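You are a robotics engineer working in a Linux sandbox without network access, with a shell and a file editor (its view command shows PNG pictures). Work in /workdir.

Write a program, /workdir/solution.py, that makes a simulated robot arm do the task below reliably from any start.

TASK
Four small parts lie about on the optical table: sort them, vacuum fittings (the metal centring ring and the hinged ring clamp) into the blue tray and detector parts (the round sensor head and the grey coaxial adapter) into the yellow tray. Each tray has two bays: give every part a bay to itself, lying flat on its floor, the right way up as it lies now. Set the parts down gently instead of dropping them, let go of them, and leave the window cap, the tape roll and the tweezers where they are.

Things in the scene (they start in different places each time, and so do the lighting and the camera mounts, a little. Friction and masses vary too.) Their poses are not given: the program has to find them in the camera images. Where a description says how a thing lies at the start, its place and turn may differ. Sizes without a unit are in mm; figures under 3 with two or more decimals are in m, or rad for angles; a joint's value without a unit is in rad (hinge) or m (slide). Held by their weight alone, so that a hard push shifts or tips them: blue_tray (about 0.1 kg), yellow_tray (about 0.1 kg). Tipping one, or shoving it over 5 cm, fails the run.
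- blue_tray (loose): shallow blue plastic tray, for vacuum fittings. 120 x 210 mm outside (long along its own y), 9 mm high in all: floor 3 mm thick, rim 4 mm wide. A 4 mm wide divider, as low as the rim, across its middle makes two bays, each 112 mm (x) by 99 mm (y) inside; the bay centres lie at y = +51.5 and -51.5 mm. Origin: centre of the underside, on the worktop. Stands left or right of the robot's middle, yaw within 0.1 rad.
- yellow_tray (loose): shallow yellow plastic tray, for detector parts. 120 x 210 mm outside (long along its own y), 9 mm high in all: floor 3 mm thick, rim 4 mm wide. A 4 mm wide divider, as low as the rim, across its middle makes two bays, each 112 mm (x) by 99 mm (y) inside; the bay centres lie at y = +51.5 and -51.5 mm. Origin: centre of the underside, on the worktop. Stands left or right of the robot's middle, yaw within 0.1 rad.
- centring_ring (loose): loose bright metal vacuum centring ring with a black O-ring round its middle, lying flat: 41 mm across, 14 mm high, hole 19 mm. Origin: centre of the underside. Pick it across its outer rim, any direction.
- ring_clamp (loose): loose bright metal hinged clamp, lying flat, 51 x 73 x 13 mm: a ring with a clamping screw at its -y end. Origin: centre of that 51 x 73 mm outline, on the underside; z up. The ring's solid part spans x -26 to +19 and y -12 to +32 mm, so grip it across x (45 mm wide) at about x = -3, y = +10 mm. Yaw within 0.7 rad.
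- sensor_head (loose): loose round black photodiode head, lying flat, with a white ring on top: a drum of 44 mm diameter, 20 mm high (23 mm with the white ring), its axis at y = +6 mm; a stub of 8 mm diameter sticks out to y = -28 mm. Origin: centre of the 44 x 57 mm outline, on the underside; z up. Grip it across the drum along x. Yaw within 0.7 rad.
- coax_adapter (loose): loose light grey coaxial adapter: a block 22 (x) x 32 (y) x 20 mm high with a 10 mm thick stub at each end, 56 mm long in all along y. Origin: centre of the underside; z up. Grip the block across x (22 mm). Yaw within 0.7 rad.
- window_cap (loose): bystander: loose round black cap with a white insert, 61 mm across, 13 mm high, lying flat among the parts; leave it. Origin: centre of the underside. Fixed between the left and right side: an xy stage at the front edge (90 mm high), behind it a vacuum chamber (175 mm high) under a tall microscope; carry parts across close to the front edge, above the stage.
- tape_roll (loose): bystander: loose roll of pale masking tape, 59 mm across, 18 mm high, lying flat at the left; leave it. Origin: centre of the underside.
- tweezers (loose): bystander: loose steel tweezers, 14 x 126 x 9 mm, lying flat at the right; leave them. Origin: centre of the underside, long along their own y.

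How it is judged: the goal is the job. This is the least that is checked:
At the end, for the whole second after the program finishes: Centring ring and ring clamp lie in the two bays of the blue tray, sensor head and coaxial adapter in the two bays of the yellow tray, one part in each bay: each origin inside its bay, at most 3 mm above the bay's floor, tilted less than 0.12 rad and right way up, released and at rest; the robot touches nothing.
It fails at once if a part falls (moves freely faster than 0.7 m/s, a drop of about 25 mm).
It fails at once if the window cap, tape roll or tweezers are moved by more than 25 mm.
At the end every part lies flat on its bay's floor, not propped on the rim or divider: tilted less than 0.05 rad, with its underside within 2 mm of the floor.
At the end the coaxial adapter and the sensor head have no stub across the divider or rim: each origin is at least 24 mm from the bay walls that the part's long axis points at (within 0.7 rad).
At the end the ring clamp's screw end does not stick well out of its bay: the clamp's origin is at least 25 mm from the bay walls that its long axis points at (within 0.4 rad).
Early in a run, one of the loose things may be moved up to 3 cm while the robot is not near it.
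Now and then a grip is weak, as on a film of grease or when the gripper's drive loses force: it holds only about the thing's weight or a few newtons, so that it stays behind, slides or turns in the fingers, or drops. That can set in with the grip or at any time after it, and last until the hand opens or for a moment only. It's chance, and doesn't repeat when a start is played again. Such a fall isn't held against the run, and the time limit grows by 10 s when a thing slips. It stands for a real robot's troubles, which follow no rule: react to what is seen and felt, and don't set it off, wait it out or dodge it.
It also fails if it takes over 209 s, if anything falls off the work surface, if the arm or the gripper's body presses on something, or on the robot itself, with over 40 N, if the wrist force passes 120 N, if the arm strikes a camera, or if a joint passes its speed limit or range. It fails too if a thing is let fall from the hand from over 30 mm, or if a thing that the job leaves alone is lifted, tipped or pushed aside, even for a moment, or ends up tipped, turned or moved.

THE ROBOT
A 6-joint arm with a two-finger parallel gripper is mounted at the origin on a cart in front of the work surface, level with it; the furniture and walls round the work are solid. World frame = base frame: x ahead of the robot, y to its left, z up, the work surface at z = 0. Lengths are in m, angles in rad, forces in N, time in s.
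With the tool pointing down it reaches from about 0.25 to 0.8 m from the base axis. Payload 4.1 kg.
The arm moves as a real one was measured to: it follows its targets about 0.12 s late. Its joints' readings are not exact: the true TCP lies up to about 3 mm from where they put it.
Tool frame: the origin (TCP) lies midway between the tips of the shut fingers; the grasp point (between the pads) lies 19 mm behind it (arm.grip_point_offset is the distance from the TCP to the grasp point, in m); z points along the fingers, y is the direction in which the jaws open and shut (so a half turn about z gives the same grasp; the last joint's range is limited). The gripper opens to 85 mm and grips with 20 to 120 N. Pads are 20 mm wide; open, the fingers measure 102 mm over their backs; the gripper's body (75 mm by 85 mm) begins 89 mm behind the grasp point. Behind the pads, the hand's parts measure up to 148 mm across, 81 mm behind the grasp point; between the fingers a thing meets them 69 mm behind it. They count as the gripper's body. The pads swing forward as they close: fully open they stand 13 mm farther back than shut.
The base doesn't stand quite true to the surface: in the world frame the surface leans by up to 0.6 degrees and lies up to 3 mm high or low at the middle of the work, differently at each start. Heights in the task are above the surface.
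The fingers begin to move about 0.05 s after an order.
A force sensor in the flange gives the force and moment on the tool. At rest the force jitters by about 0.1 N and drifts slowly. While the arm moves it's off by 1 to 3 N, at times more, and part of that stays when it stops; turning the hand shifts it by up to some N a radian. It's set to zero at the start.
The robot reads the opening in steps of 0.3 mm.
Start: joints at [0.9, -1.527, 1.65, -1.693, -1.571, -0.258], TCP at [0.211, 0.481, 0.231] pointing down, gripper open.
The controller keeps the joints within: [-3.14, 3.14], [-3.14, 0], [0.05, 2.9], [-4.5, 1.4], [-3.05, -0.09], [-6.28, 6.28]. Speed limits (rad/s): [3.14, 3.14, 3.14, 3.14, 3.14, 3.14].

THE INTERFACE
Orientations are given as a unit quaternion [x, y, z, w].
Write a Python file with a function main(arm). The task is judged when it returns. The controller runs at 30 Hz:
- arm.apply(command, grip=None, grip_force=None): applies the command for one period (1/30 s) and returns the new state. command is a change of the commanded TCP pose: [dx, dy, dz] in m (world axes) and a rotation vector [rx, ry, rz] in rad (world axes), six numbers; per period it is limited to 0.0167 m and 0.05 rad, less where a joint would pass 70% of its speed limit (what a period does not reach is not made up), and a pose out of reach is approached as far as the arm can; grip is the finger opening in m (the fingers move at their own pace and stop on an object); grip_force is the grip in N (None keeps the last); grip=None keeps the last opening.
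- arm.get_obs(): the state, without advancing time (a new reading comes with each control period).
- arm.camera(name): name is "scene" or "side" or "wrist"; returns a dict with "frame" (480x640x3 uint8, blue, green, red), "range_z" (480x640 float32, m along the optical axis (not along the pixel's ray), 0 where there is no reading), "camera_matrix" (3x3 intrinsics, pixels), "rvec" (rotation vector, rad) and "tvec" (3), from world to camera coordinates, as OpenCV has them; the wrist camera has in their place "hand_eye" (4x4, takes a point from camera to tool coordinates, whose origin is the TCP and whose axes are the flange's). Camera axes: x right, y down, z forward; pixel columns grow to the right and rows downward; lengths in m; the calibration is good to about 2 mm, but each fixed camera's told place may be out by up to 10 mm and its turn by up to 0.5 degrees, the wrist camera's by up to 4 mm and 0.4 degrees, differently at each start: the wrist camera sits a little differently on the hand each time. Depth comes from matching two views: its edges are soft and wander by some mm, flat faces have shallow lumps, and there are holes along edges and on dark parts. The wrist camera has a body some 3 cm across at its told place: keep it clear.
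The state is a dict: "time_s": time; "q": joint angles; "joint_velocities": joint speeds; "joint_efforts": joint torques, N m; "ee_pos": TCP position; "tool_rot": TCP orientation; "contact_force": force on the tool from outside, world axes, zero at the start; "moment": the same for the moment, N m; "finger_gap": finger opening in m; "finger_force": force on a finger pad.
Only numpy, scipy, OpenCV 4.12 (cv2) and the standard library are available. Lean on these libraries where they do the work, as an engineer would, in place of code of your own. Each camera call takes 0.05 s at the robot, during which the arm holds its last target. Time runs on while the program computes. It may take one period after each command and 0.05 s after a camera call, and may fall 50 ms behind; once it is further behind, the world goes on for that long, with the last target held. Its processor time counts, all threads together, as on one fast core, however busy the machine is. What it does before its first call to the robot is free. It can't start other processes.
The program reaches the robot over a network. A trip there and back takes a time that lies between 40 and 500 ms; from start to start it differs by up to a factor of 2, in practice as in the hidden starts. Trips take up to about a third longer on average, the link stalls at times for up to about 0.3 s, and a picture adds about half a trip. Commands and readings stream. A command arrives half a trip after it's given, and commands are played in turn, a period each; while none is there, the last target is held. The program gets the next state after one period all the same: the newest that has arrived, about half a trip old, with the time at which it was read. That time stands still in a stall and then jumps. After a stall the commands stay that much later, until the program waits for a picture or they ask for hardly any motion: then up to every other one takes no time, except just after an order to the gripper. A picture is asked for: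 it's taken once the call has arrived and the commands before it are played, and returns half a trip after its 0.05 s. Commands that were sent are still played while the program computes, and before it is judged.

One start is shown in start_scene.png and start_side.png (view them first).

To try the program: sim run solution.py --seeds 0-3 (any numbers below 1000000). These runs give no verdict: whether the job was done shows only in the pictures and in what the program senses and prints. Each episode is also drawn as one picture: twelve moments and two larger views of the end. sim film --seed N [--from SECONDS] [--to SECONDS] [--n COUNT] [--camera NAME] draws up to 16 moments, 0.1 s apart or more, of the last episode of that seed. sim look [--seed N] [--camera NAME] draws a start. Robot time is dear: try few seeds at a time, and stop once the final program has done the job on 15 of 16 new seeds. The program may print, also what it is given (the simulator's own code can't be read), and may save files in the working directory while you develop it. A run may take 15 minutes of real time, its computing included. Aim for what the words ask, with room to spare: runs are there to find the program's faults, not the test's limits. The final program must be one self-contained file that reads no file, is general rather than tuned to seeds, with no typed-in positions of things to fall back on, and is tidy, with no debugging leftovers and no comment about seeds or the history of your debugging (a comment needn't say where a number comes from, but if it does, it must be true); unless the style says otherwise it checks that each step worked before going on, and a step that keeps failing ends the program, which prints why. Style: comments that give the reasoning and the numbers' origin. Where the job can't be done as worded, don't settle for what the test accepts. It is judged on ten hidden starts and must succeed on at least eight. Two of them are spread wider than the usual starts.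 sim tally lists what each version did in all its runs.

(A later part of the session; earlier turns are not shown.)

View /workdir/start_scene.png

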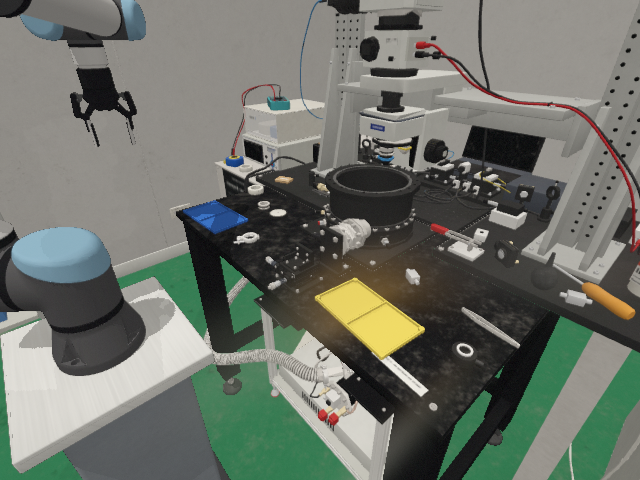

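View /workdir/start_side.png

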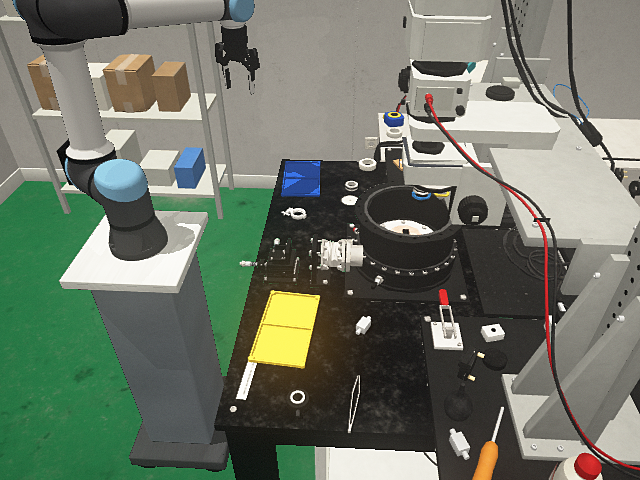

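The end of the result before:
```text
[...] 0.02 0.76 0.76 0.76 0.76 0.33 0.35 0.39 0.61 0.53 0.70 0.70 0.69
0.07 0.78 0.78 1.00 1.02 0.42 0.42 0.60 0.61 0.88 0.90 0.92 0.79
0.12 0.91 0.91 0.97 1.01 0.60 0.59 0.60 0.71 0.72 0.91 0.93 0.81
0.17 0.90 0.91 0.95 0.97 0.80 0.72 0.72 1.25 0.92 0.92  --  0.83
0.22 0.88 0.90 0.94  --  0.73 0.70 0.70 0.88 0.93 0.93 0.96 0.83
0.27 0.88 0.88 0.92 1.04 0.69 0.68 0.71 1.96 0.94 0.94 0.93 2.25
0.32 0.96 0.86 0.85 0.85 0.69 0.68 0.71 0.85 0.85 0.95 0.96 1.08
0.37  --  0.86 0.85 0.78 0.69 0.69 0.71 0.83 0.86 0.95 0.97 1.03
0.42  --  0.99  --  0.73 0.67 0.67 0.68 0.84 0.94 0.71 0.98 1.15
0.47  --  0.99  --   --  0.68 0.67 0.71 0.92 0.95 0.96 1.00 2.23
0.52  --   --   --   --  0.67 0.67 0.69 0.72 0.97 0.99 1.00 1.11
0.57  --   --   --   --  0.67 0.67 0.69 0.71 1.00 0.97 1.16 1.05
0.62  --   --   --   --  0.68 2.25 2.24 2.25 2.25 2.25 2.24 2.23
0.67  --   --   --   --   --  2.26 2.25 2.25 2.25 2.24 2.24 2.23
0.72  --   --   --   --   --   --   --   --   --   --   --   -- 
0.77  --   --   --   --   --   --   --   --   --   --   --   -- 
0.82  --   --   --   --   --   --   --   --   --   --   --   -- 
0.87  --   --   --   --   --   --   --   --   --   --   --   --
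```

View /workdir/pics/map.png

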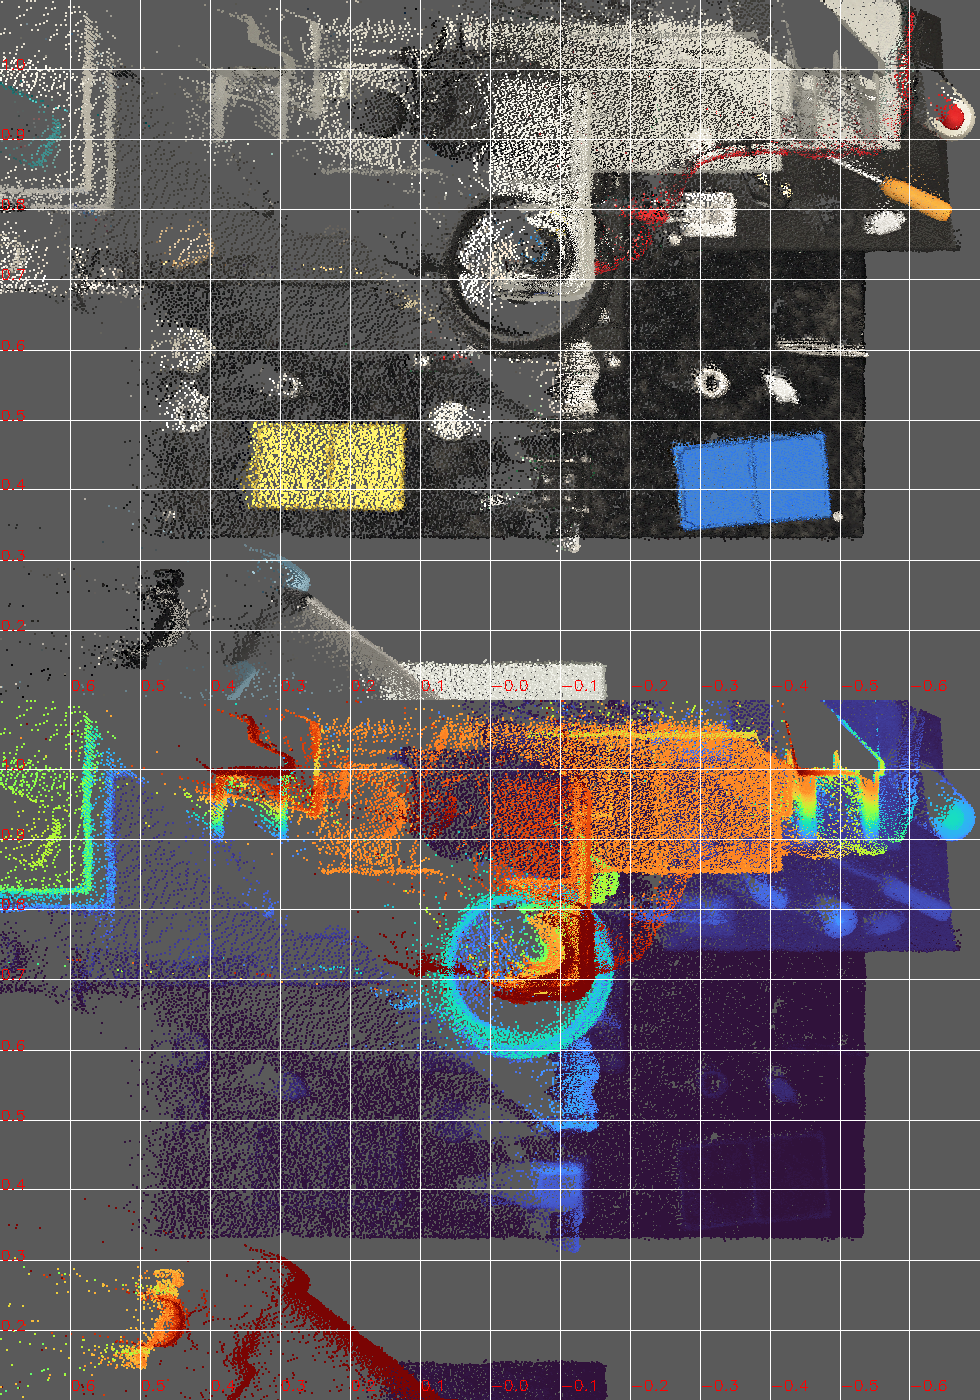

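```bash
cd /workdir; cat > dev/p1.py <<'E'
import numpy as np, pickle, time, os
from scipy.spatial.transform import Rotation as Ro
def down(a): return Ro.from_euler('z',a)*Ro.from_matrix([[0,1,0],[1,0,0],[0,0,-1]])
def main(arm):
    o=arm.get_obs(); S={'p':o['ee_pos'].copy(),'R':Ro.from_quat(o['tool_rot'])}; log=[];shots=[]
    def step(c,**k):
        o=arm.apply(c,**k); log.append((S['p'].copy(),o)); return o
    def move(p,a,v=0.25):
        p=np.array(p);d=p-S['p'];r=(down(a)*S['R'].inv()).as_rotvec()
        n=int(30*max(1.9*np.linalg.norm(d)/v/1.3,1.9*np.linalg.norm(r)/1.3,.5));t=np.linspace(0,1,n+1);s=np.diff(t**3*(10-15*t+6*t*t))
        for k in s: S['p']=S['p']+d*k; step(np.r_[d*k,r*k])
        S['R']=down(a)
    def wait(n,**k):
        for i in range(n): o=step([0]*6,**k)
        return o
    def shot():
        wait(10);c=arm.camera('wrist');o=wait(1);c['obs']=o;shots.append(c);print(np.round((o['ee_pos']-S['p'])*1000,2),np.round((Ro.from_quat(o['tool_rot'])*S['R'].inv()).as_rotvec(),4),o['time_s'],o['contact_force'].round(1),o['q'].round(2))
    fixed={n:arm.camera(n) for n in('scene','side')}
    for p in[(.48,.38,.2),(.48,.24,.2),(.48,.1,.2),(.45,-.1,.2),(.48,-.27,.2),(.48,-.42,.2),(.53,-.42,.08),(.53,-.3,.08)]:
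        move(p,0);shot()
    move((.45,-.3,.2),0);move((.45,.15,.2),0)
    for p in[(.53,.15,.08),(.53,.28,.08),(.53,.4,.08)]:
        move(p,0);shot()
    move((.53,.3,.1),1.57);move((.53,.3,.1),3.14);shot()
    wait(30,grip=0.0,grip_force=40);shot()
    move((.36,.47,.1),1.5);move((.355,.43,.012),1.5);o=wait(20);f0=o['contact_force']
    for i in range(200):
        S['p']=S['p']+[0,0,-.00012];o=step([0,0,-.00012,0,0,0])
        if o['contact_force'][2]-f0[2]>4:break
    wait(20)
    for p,o in log[-32:]: print(o['time_s'],round(p[2]*1e3,2),round(o['ee_pos'][2]*1e3,2),(o['contact_force']-f0).round(1))
    move((.355,.43,.05),1.5)
    n=len(os.listdir('/workdir/data'))
    pickle.dump(dict(shots=shots,log=log,fixed=fixed),open('/workdir/data/p1_%d.pkl'%n,'wb'))
E
time sim run dev/p1.py --seeds 1; ls data pics
```

```text
seed 1: ran (37.94 s)
  peaks (forces smoothed over 0.04 s; joint_speed as a share of its limit): {'wrist_N': 26.22, 'joint_speed': 0.51}
  printed:
    [0. 0. 0.] [ 0.  0. -0.] 2.9167 [ 1.   2.2 -0.1] [ 0.45 -1.31  1.47 -1.74 -1.57 -1.12]
    [ 0. -0.  0.] [ 0. -0. -0.] 4.4167 [ 1.3  2.1 -0.2] [ 0.21 -1.49  1.69 -1.77 -1.57 -1.36]
    [0. 0. 0.] [ 0. -0.  0.] 5.9167 [1.1 1.6 0. ] [-0.07 -1.6   1.8  -1.77 -1.57 -1.64]
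    [0. 0. 0.] [0. 0. 0.] 7.775 [1.2 1.9 0.1] [-0.51 -1.67  1.87 -1.77 -1.57 -2.08]
    [0. 0. 0.] [ 0.  0. -0.] 9.4583 [ 1.6  1.6 -0.2] [-0.76 -1.45  1.65 -1.77 -1.57 -2.33]
    [0. 0. 0.] [ 0. -0. -0.] 11.025 [ 1.9  1.9 -0.1] [-0.93 -1.25  1.39 -1.72 -1.57 -2.5 ]
    [0.01 0.   0.  ] [ 0. -0.  0.] 12.45 [1.4 1.4 0.5] [-0.87 -1.08  1.47 -1.96 -1.57 -2.44]
    [ 0.01 -0.01  0.  ] [ 0. -0.  0.] 13.8417 [ 1.6  1.6 -0.1] [-0.74 -1.23  1.69 -2.03 -1.57 -2.31]
    [-0. -0.  0.] [0. 0. 0.] 18.8 [1.  1.5 0. ] [ 0.03 -1.35  1.86 -2.08 -1.57 -1.54]
    [ 0. -0.  0.] [ 0. -0.  0.] 20.2333 [ 1.5  1.3 -0.3] [ 0.26 -1.25  1.72 -2.04 -1.57 -1.31]
    [ 0. -0. -0.] [0. 0. 0.] 21.625 [ 1.3  1.6 -0. ] [ 0.44 -1.11  1.51 -1.98 -1.57 -1.13]
    [0.   0.   0.01] [-0. -0. -0.] 26.8 [-6.5  6.  -0.1] [ 0.29 -1.25  1.66 -1.98 -1.57 -4.42]
    [-0. -0.  0.] [-0.  0. -0.] 28.5417 [-6.4  5.8 -0.3] [ 0.29 -1.25  1.66 -1.98 -1.57 -4.42]
    34.9167 1.92 3.05 [ 0.3 -0.5  0. ]
    34.95 1.8 2.93 [ 0.3 -0.7 -0. ]
    34.9833 1.68 2.81 [ 0.3 -0.4 -0. ]
    35.0167 1.56 2.69 [ 0.3 -0.6  0.1]
    35.05 1.44 2.57 [ 0.1 -0.5 -0. ]
    35.0833 1.32 2.45 [ 0.2 -0.4  0. ]
    35.1083 1.2 2.36 [ 0.1 -0.3  0.2]
    35.1333 1.08 2.27 [ 0.1 -0.2  0.1]
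    35.1667 0.96 2.15 [ 0.1 -0.1  0.3]
    35.2167 0.84 1.97 [ 0.1 -0.3  0.2]
    35.2417 0.72 1.88 [-0.1 -0.3  1. ]
    35.275 0.6 1.82 [-1.4 -1.3  5. ]
    35.3083 0.6 1.8 [-2.3 -2.1  7.2]
    35.35 0.6 1.77 [-3.3 -3.1  9.9]
    35.3833 0.6 1.74 [-4.4 -3.8 12.2]
    35.4167 0.6 1.72 [-5.3 -4.4 14.5]
    35.45 0.6 1.7 [-6.2 -5.2 16.8]
    35.4833 0.6 1.68 [-6.9 -5.9 19. ]
    35.5167 0.6 1.66 [-8.  -6.9 21.3]
    35.5417 0.6 1.65 [-8.4 -7.2 22.4]
    35.5833 0.6 1.64 [-8.8 -7.6 23.3]
    35.6167 0.6 1.64 [-8.8 -7.5 23.5]
    35.6417 0.6 1.64 [-8.9 -7.7 23.6]
    35.675 0.6 1.64 [-9.1 -7.7 23.6]
    35.7167 0.6 1.64 [-9.1 -7.6 23.7]
    35.75 0.6 1.64 [-9.  -7.7 23.7]
    35.775 0.6 1.64 [-9.  -7.8 23.4]
    35.8167 0.6 1.64 [-9.1 -7.9 23.5]
    35.85 0.6 1.64 [-8.9 -7.7 23.4]
    35.875 0.6 1.64 [-8.9 -7.8 23.7]
    35.9167 0.6 1.64 [-9.  -7.8 23.5]
    35.95 0.6 1.64 [-9.1 -7.8 23.6]
seed 1 drawn, picture: /workdir/pics/film_2_1.png
1 run
data:
p0.pkl
p1_1.pkl

pics:
film_1_1.png
film_2_1.png
look_1.png
look_2.png
look_3.png
look_4.png
map.png

real	1m38.513s
user	0m0.064s
sys	0m0.013s
```

```bash
cd /workdir; cat > dev/v1.py <<'E'
import numpy as np, pickle, cv2,sys
d=pickle.load(open(sys.argv[1],'rb'))
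S=d['shots']
def tile(ims,n=3):
    while len(ims)%n: ims.append(ims[0]*0)
    return np.vstack([np.hstack(ims[i:i+n]) for i in range(0,len(ims),n)])
cv2.imwrite('pics/a.png',tile([s['frame'] for s in S[:6]]))
cv2.imwrite('pics/b.png',tile([s['frame'] for s in S[6:]]))
from scipy.spatial.transform import Rotation as Ro
def Z(c):
    K=c['camera_matrix'];z=c['range_z'];v,u=np.mgrid[:480,:640]
    P=np.stack([(u-K[0,2])/K[0,0]*z,(v-K[1,2])/K[1,1]*z,z],-1)
    R=Ro.from_quat(c['obs']['tool_rot']).as_matrix();H=c['hand_eye']
    W=(P@H[:3,:3].T+H[:3,3])@R.T+c['obs']['ee_pos']
    im=cv2.applyColorMap(np.clip((W[...,2]+.008)/.04*255,0,255).astype(np.uint8),cv2.COLORMAP_TURBO);im[z==0]=0;return im
cv2.imwrite('pics/c.png',tile([Z(S[i]) for i in (0,1,4,6,9,10)]))
E
python3 dev/v1.py data/p1_1.pkl
```

View /workdir/pics/a.png

View /workdir/pics/b.png

View /workdir/pics/c.png

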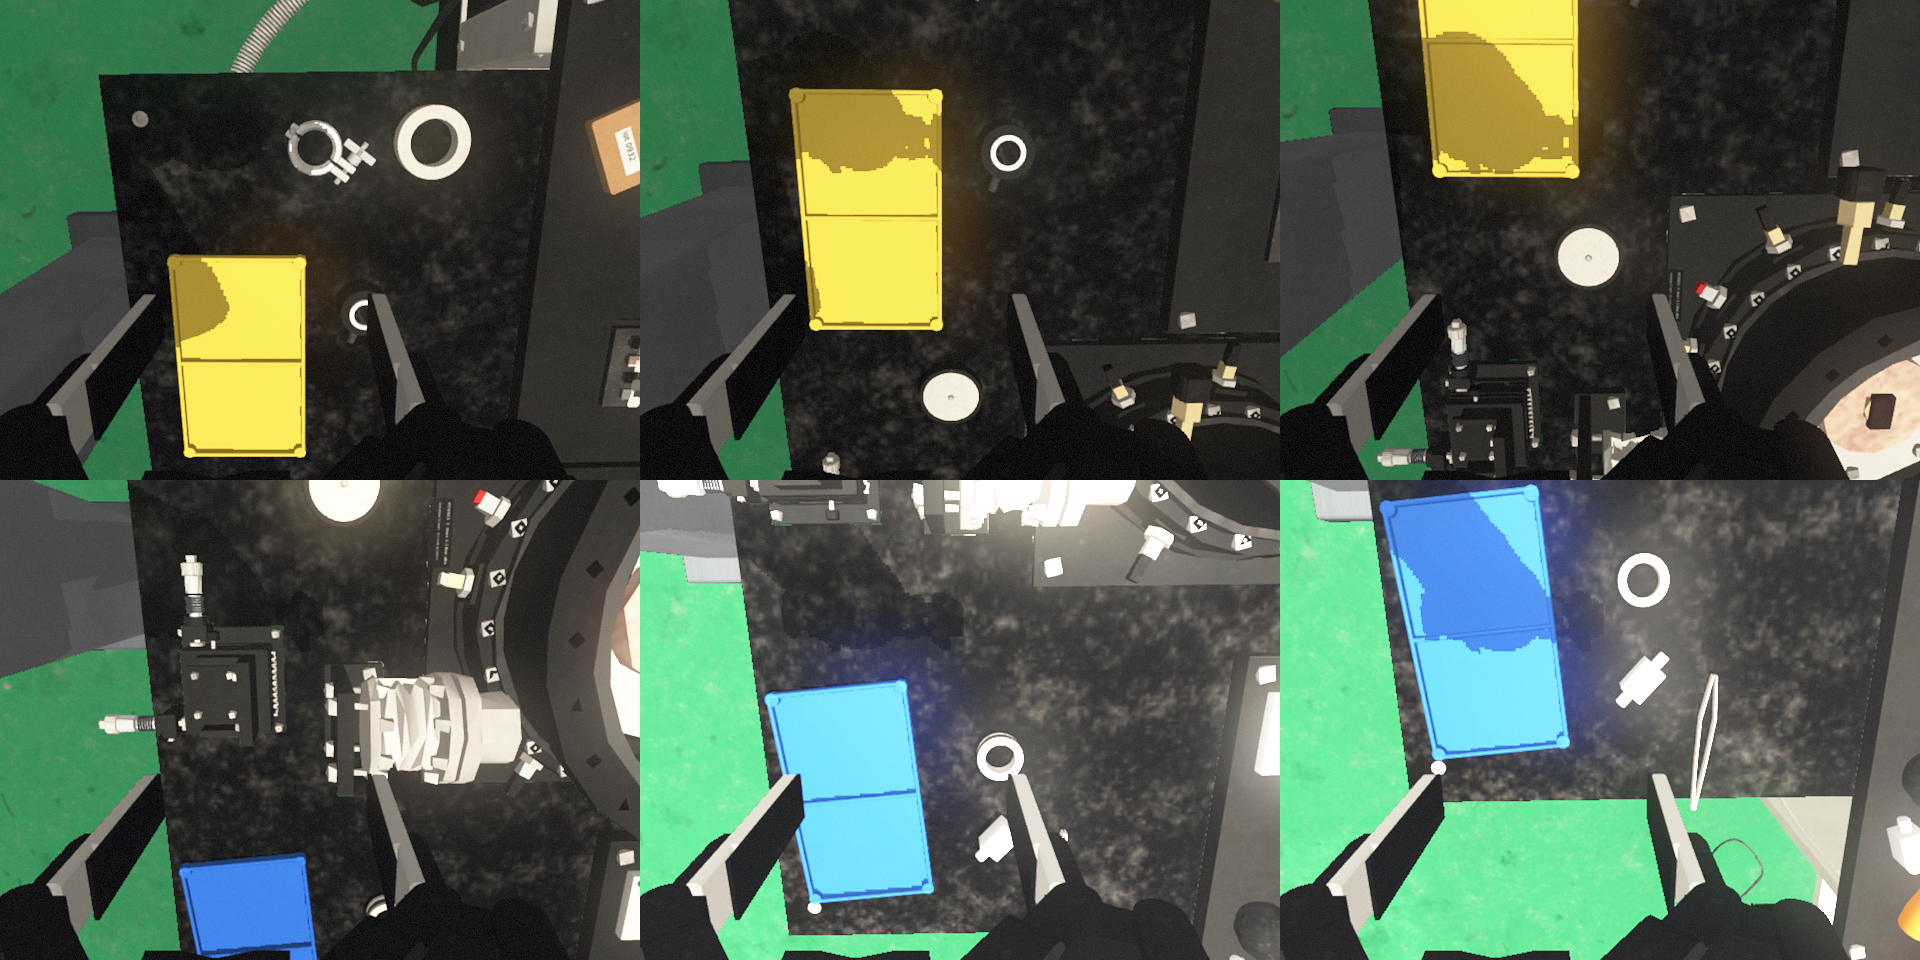

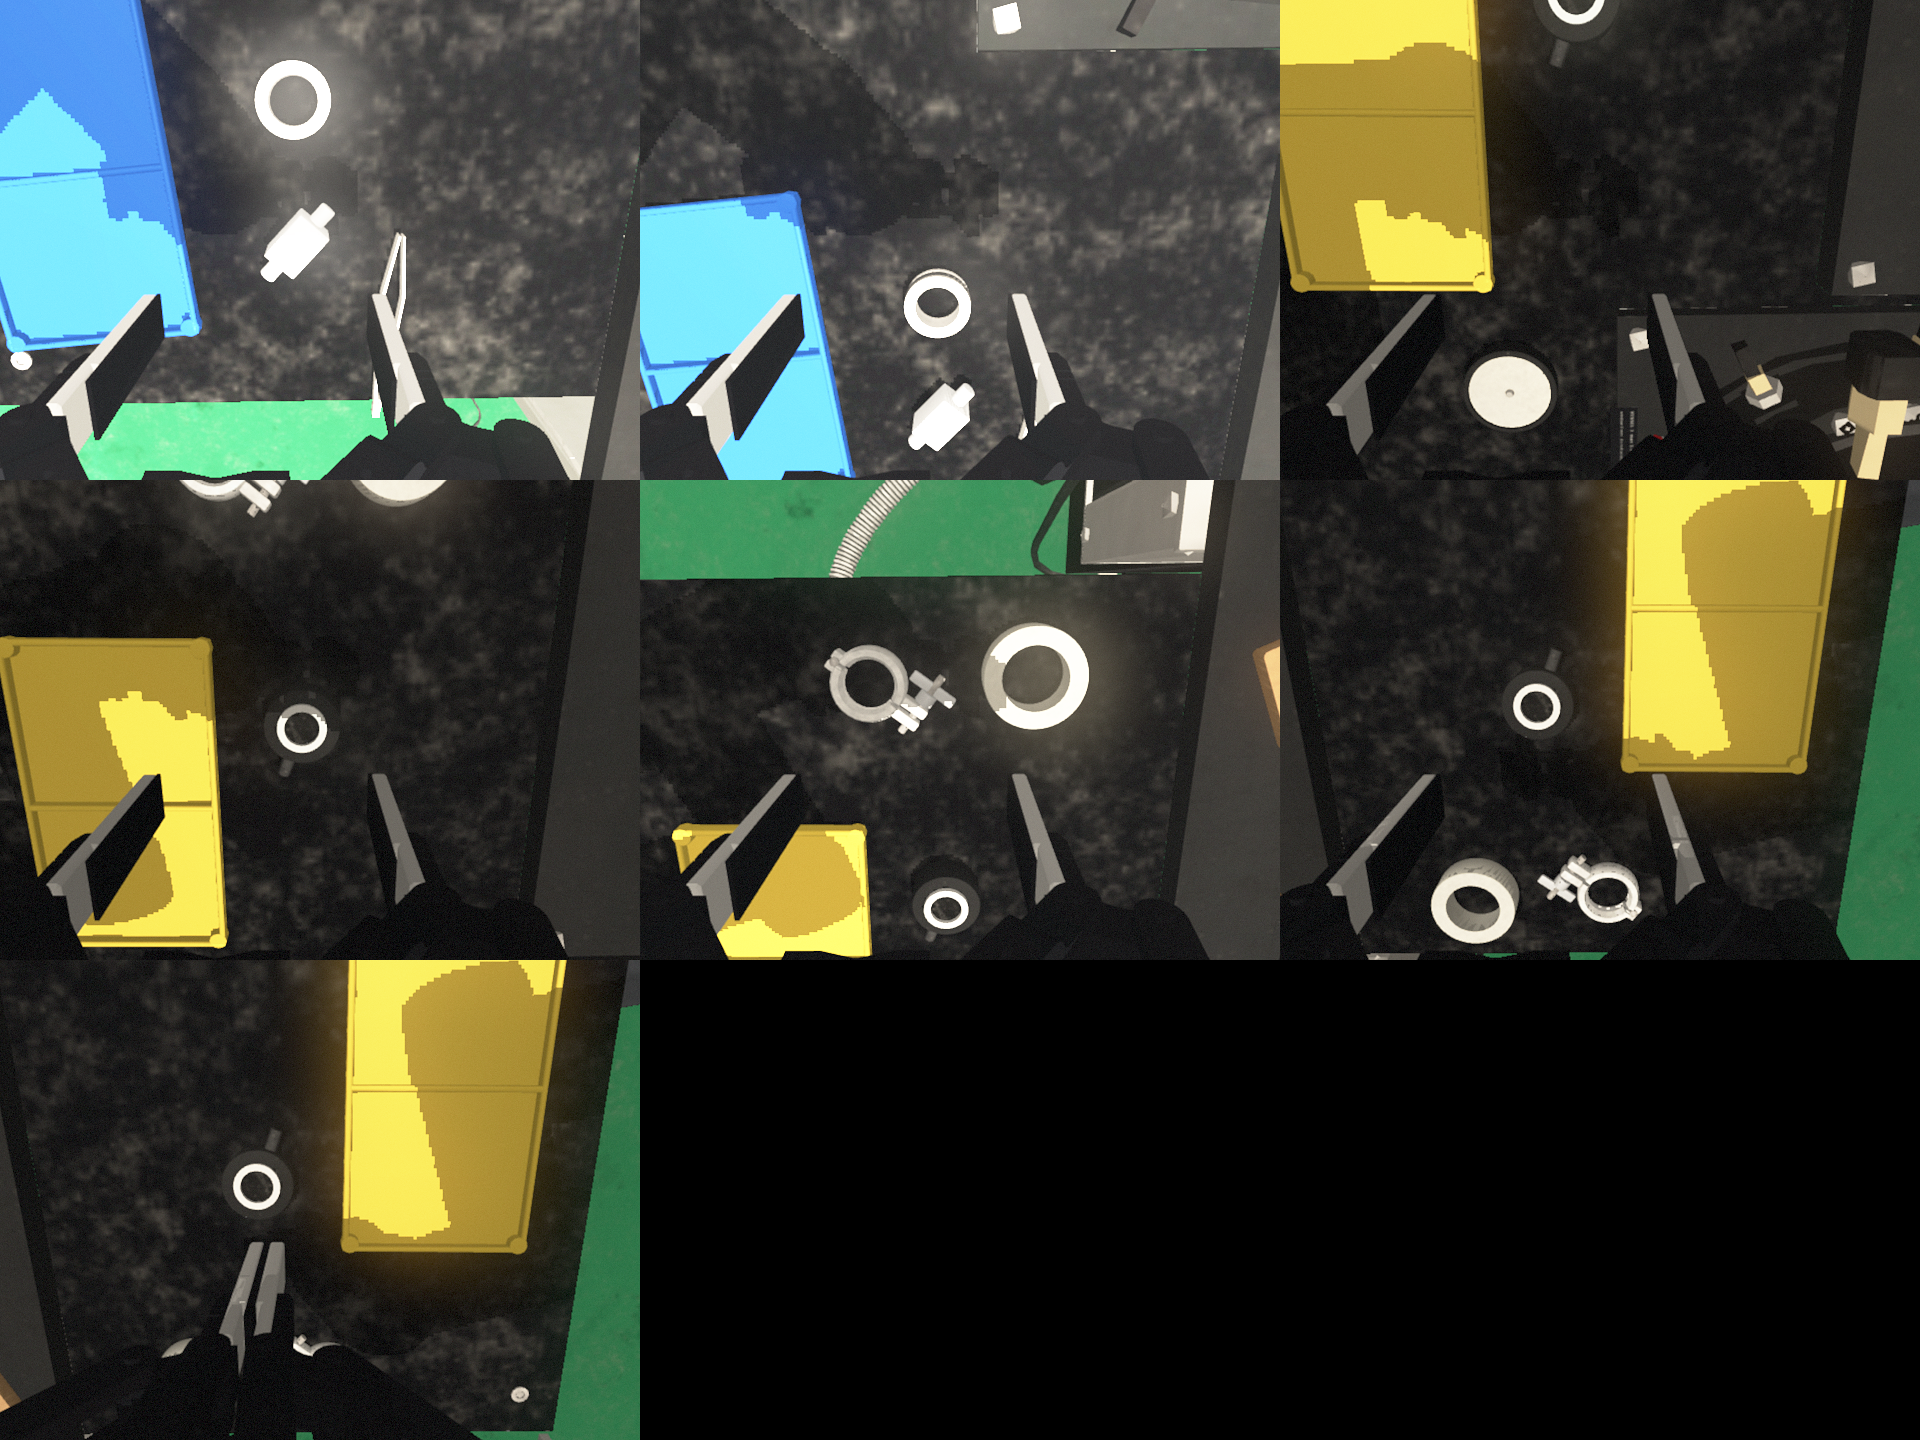

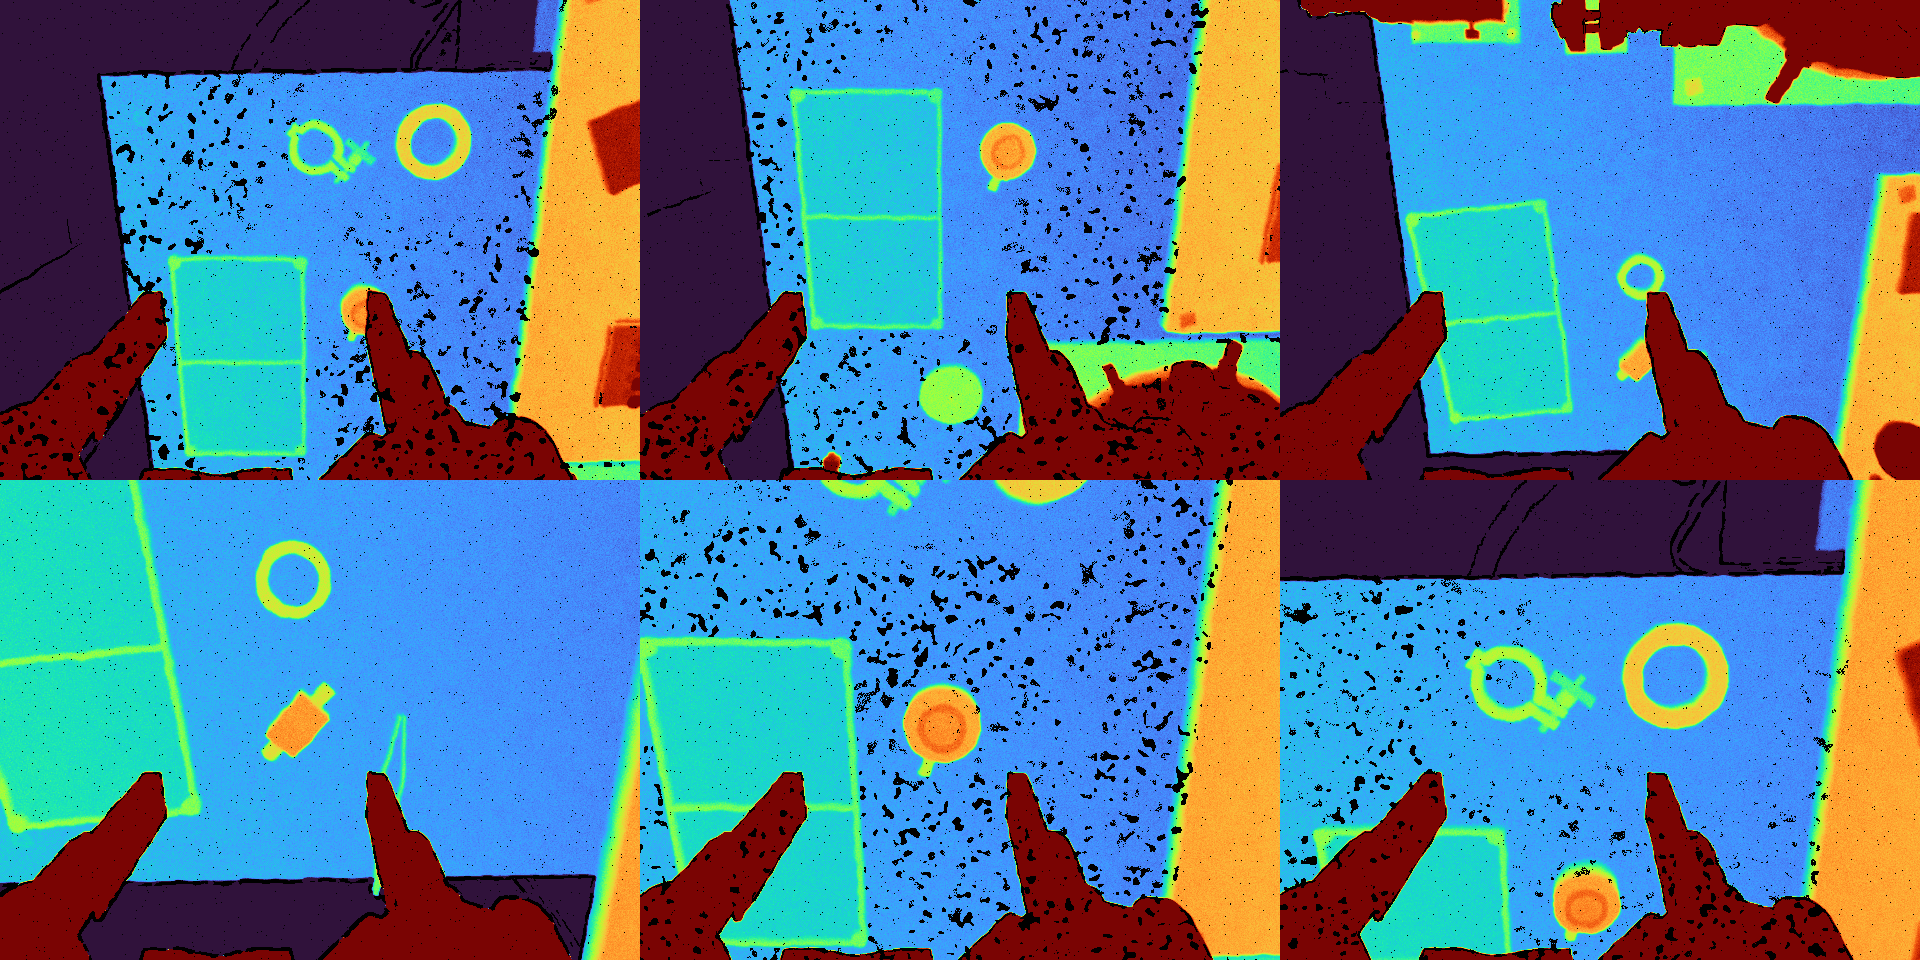

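```bash
cd /workdir; cat > dev/v2.py <<'E'
import numpy as np, pickle, cv2,sys
from scipy.spatial.transform import Rotation as Ro
d=pickle.load(open(sys.argv[1],'rb'));S=d['shots']
def W(c):
    K=c['camera_matrix'];z=c['range_z'];v,u=np.mgrid[:480,:640]
    P=np.stack([(u-K[0,2])/K[0,0]*z,(v-K[1,2])/K[1,1]*z,z],-1)
    R=Ro.from_quat(c['obs']['tool_rot']).as_matrix();H=c['hand_eye']
    w=((P@H[:3,:3].T+H[:3,3])@R.T+c['obs']['ee_pos'])[z>0];col=c['frame'][z>0]
    m=abs(w[:,2])<.008
    A=np.c_[w[:,0]-.5,w[:,1],np.ones(len(w))]
    for t in(.003,.0015,.001,.001):
        k=np.linalg.lstsq(A[m],w[m,2],rcond=None)[0];r=w[:,2]-A@k;m=abs(r)<t
    print(k*1000,r[abs(r)<.002].std()*1000, (k@[c['obs']['ee_pos'][0]-.5,c['obs']['ee_pos'][1],1])*1000)
    w[:,2]=r;return w,col
Ws=[W(s) for s in S]
import scipy.ndimage as N
def crop(i,x,y):
    w,col=Ws[i];m=(abs(w[:,0]-x)<.05)&(abs(w[:,1]-y)<.05)&(w[:,2]<.04);w=w[m];col=col[m]
    o=np.argsort(w[:,2]);w=w[o];col=col[o]
    a=np.zeros((500,500,3),np.uint8);b=a.copy()
    cc=cv2.applyColorMap(np.clip((w[:,2]+.002)/.027*255,0,255).astype(np.uint8)[:,None],cv2.COLORMAP_TURBO)[:,0]
    for p,c,e in zip(w,cc,col):
        q=(int((p[0]-x+.05)*5000),int((y-p[1]+.05)*5000));cv2.circle(a,q,2,c.tolist(),-1);cv2.circle(b,q,2,e.tolist(),-1)
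    for k in range(0,500,50): a[k,::3]=255;a[::3,k]=255
    return np.vstack([a,b])
cv2.imwrite('pics/a.png',np.hstack([crop(10,.51,.42),crop(9,.54,.29),crop(6,.535,-.41),crop(6,.535,-.32)]))
E
python3 dev/v2.py data/p1_1.pkl
```

View /workdir/pics/a.png

```text
[-11.08665278  -4.95578951   1.93370077] 0.9091830500999758 0.27218673694605494
[-10.54871495  -1.60312517   0.01882567] 0.8317734767795559 -0.1549858866637585
[-12.72480886   1.03242094  -0.64758947] 0.9105784219186113 -0.2898812483424343
[-10.88886471  -3.92150488  -1.23594339] 0.8039695191594847 -0.29937475252323853
[-11.44246098  -4.41105318  -1.1592799 ] 0.8418561253439739 0.2605249377209047
[-16.62291191  -1.9205139    0.61712991] 0.9979529161332795 1.7561991592916775
[-17.73364892  -2.04837054   1.41201616] 0.9672814724130805 1.7402268904783367
[-11.93693961  -5.55605646  -0.66235449] 0.7853549164903559 0.6463208877680304
[-20.14083619   5.60966008   0.14666981] 0.9592452294396724 0.38394391735046335
[-14.24919138  -5.57762161   2.53611777] 0.946804524355504 0.5468967779078812
[-9.36545297 -2.94006072  1.831616  ] 0.7045560668874578 0.37460762529004443
[-9.65779224 -3.10309377  1.64114076] 0.9768742471343088 0.42043079746537265
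[-9.45014106 -4.86605498  2.0762625 ] 0.9728529010837983 0.33295106198134733
```

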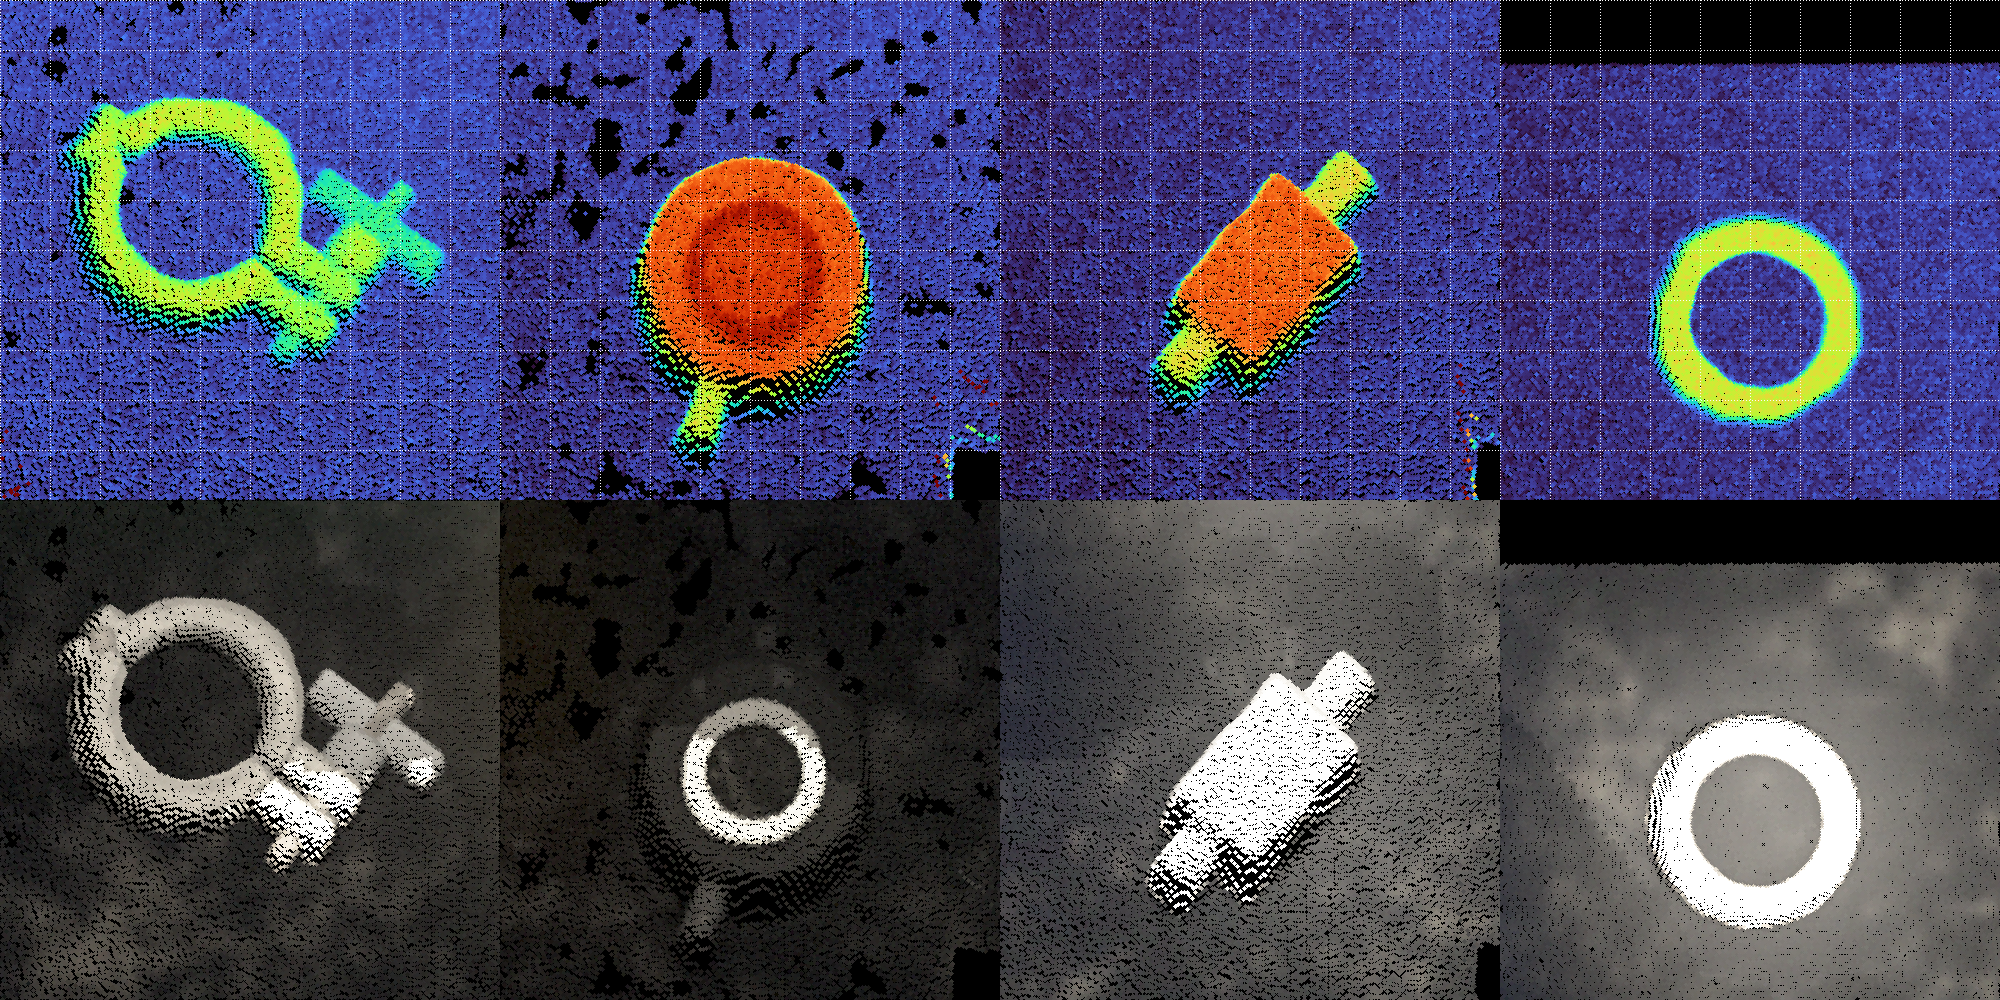

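```bash
cd /workdir; cat > dev/v3.py <<'E'
import numpy as np, pickle, cv2,sys
from scipy.spatial.transform import Rotation as Ro
d=pickle.load(open(sys.argv[1],'rb'));S=d['shots']
def T(c):
    K=c['camera_matrix'];z=c['range_z'];v,u=np.mgrid[:480,:640]
    P=np.stack([(u-K[0,2])/K[0,0]*z,(v-K[1,2])/K[1,1]*z,z],-1);H=c['hand_eye']
    return (P@H[:3,:3].T+H[:3,3])[z>0],c['frame'][z>0]
rows=[]
for i in (4,12):
    t,col=T(S[i]);m=(t[:,2]<.02)&(t[:,2]>-.1);t=t[m]*1000;col=col[m]
    ims=[]
    for a,b in((1,2),(0,2),(1,0)):
        im=np.full((650,650,3),255,np.uint8)
        for k in range(25,650,50): im[k,:]=200;im[:,k]=200
        u=(t[:,a]*5+325).astype(int);v=(t[:,b]*5+(525 if b==2 else 325)).astype(int);k=(u>=0)&(u<650)&(v>=0)&(v<650)
        im[v[k],u[k]]=col[k]*[.7,.3,.7]; ims.append(im)
    rows.append(np.hstack(ims))
cv2.imwrite('pics/a.png',np.vstack(rows))
W=np.concatenate([T(c)[0][T(c)[0][:,2]>.02]@Ro.from_quat(c['obs']['tool_rot']).as_matrix().T+c['obs']['ee_pos'] for c in S[2:5]])
print('     ',*['%4d'%y for y in range(100,-220,-20)])
for x in range(300,680,20):
    r=[]
    for y in range(100,-220,-20):
        m=(abs(W[:,0]*1e3-x)<10)&(abs(W[:,1]*1e3-y)<10);r.append('%4d'%(np.percentile(W[m,2],98)*1e3) if m.sum()>20 else '   -')
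    print(x,' ',*r)
L=d['log']
for p,o in L:
    if 26.8<o['time_s']<28: print(o['time_s'],o['finger_gap'],o['finger_force'])
E
python3 dev/v3.py data/p1_1.pkl
```

View /workdir/pics/a.png

```text
       100   80   60   40   20    0  -20  -40  -60  -80 -100 -120 -140 -160 -180 -200
300      -    -    -    -    -    -    -    -    -    -    -   53   45    -    -    -
320      1    1    1    2    1   34    2    1    2    2    1   53   44    2    2    2
340      2    2    2    2    4    2    2    2    3    2    2   54   40    3    3    5
360      2    2    2    2    9   23   25   35   46   49   73   56   54    3    2    2
380      1    2    1    1    2   35   34   37   65   63   57   66   42    2    2    2
400      2    1    1    1    1    1    1    2   66   65   60   67   33    2    2    2
420      1    1    1    1    1    1    1    1   87   88   88   88   44    3    2    1
440      1    1    1    1    1    1    1    2   50   50   50   50   25    3    2    1
460      1    9   12   11    1    1    1    1    1    1    1    2    1    1    1    1
480      1   12   12   12   11    1    0    0    1  115  115  116  116   70   14    3
500      0   12   12   12   11    0    0    0    0  113  115  117  115   83   14    7
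520      0   12   12   11    0    0    0    0    0  100  113  114  105    1    1    9
540      0    0    0    0   11    2    5   12    0  101  113  114  102   59    9    8
560     11   11   11   12   17   41   45   10   11  108  117  118  112   92   23    0
580     16   12   11   45  159  167  168  169  168  167  115  117  110   84   17    1
600     11   11   11  167  172  170  169  172  168  171  173  168   97   34   23    1
620     44   10  167  169  169  168  168  167  169  169  169  171  168   22   45    0
640     45  167  168  169  169  158  138    -    -    -  168  170  169  159   45    9
660    113  167  171  168    -  139  129  120  106  115    -    -  119  143   17    2
26.9667 0.085412 0.0
27.0 0.085412 0.0
27.025 0.085412 0.0
27.0583 0.085412 0.0
27.1 0.08410200000000001 0.0
27.1333 0.07938600000000001 0.0
27.1667 0.074408 0.0
27.2 0.06943 0.0
27.2333 0.06445200000000001 0.0
27.2667 0.059474000000000006 0.0
27.3 0.054496 0.0
27.325 0.050828000000000005 0.0
27.3583 0.04585 0.0
27.3917 0.040872000000000006 0.0
27.4333 0.034584000000000004 0.0
27.4667 0.029606000000000004 0.0
27.4917 0.025676 0.0
27.5333 0.019388000000000002 0.0
27.55 0.01703 0.0
27.6 0.009432000000000001 0.0
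27.625 0.005764000000000001 0.0
27.6667 0.000524 0.0
27.6917 0.0 0.0
27.725 0.0 0.0
27.7417 0.0 0.0
27.7917 0.0 0.0
27.8167 0.0 0.0
27.8667 0.0 0.0
27.9 0.0 0.0
27.9333 0.0 0.0
27.9667 0.0 0.0
27.9833 0.0 0.0
```

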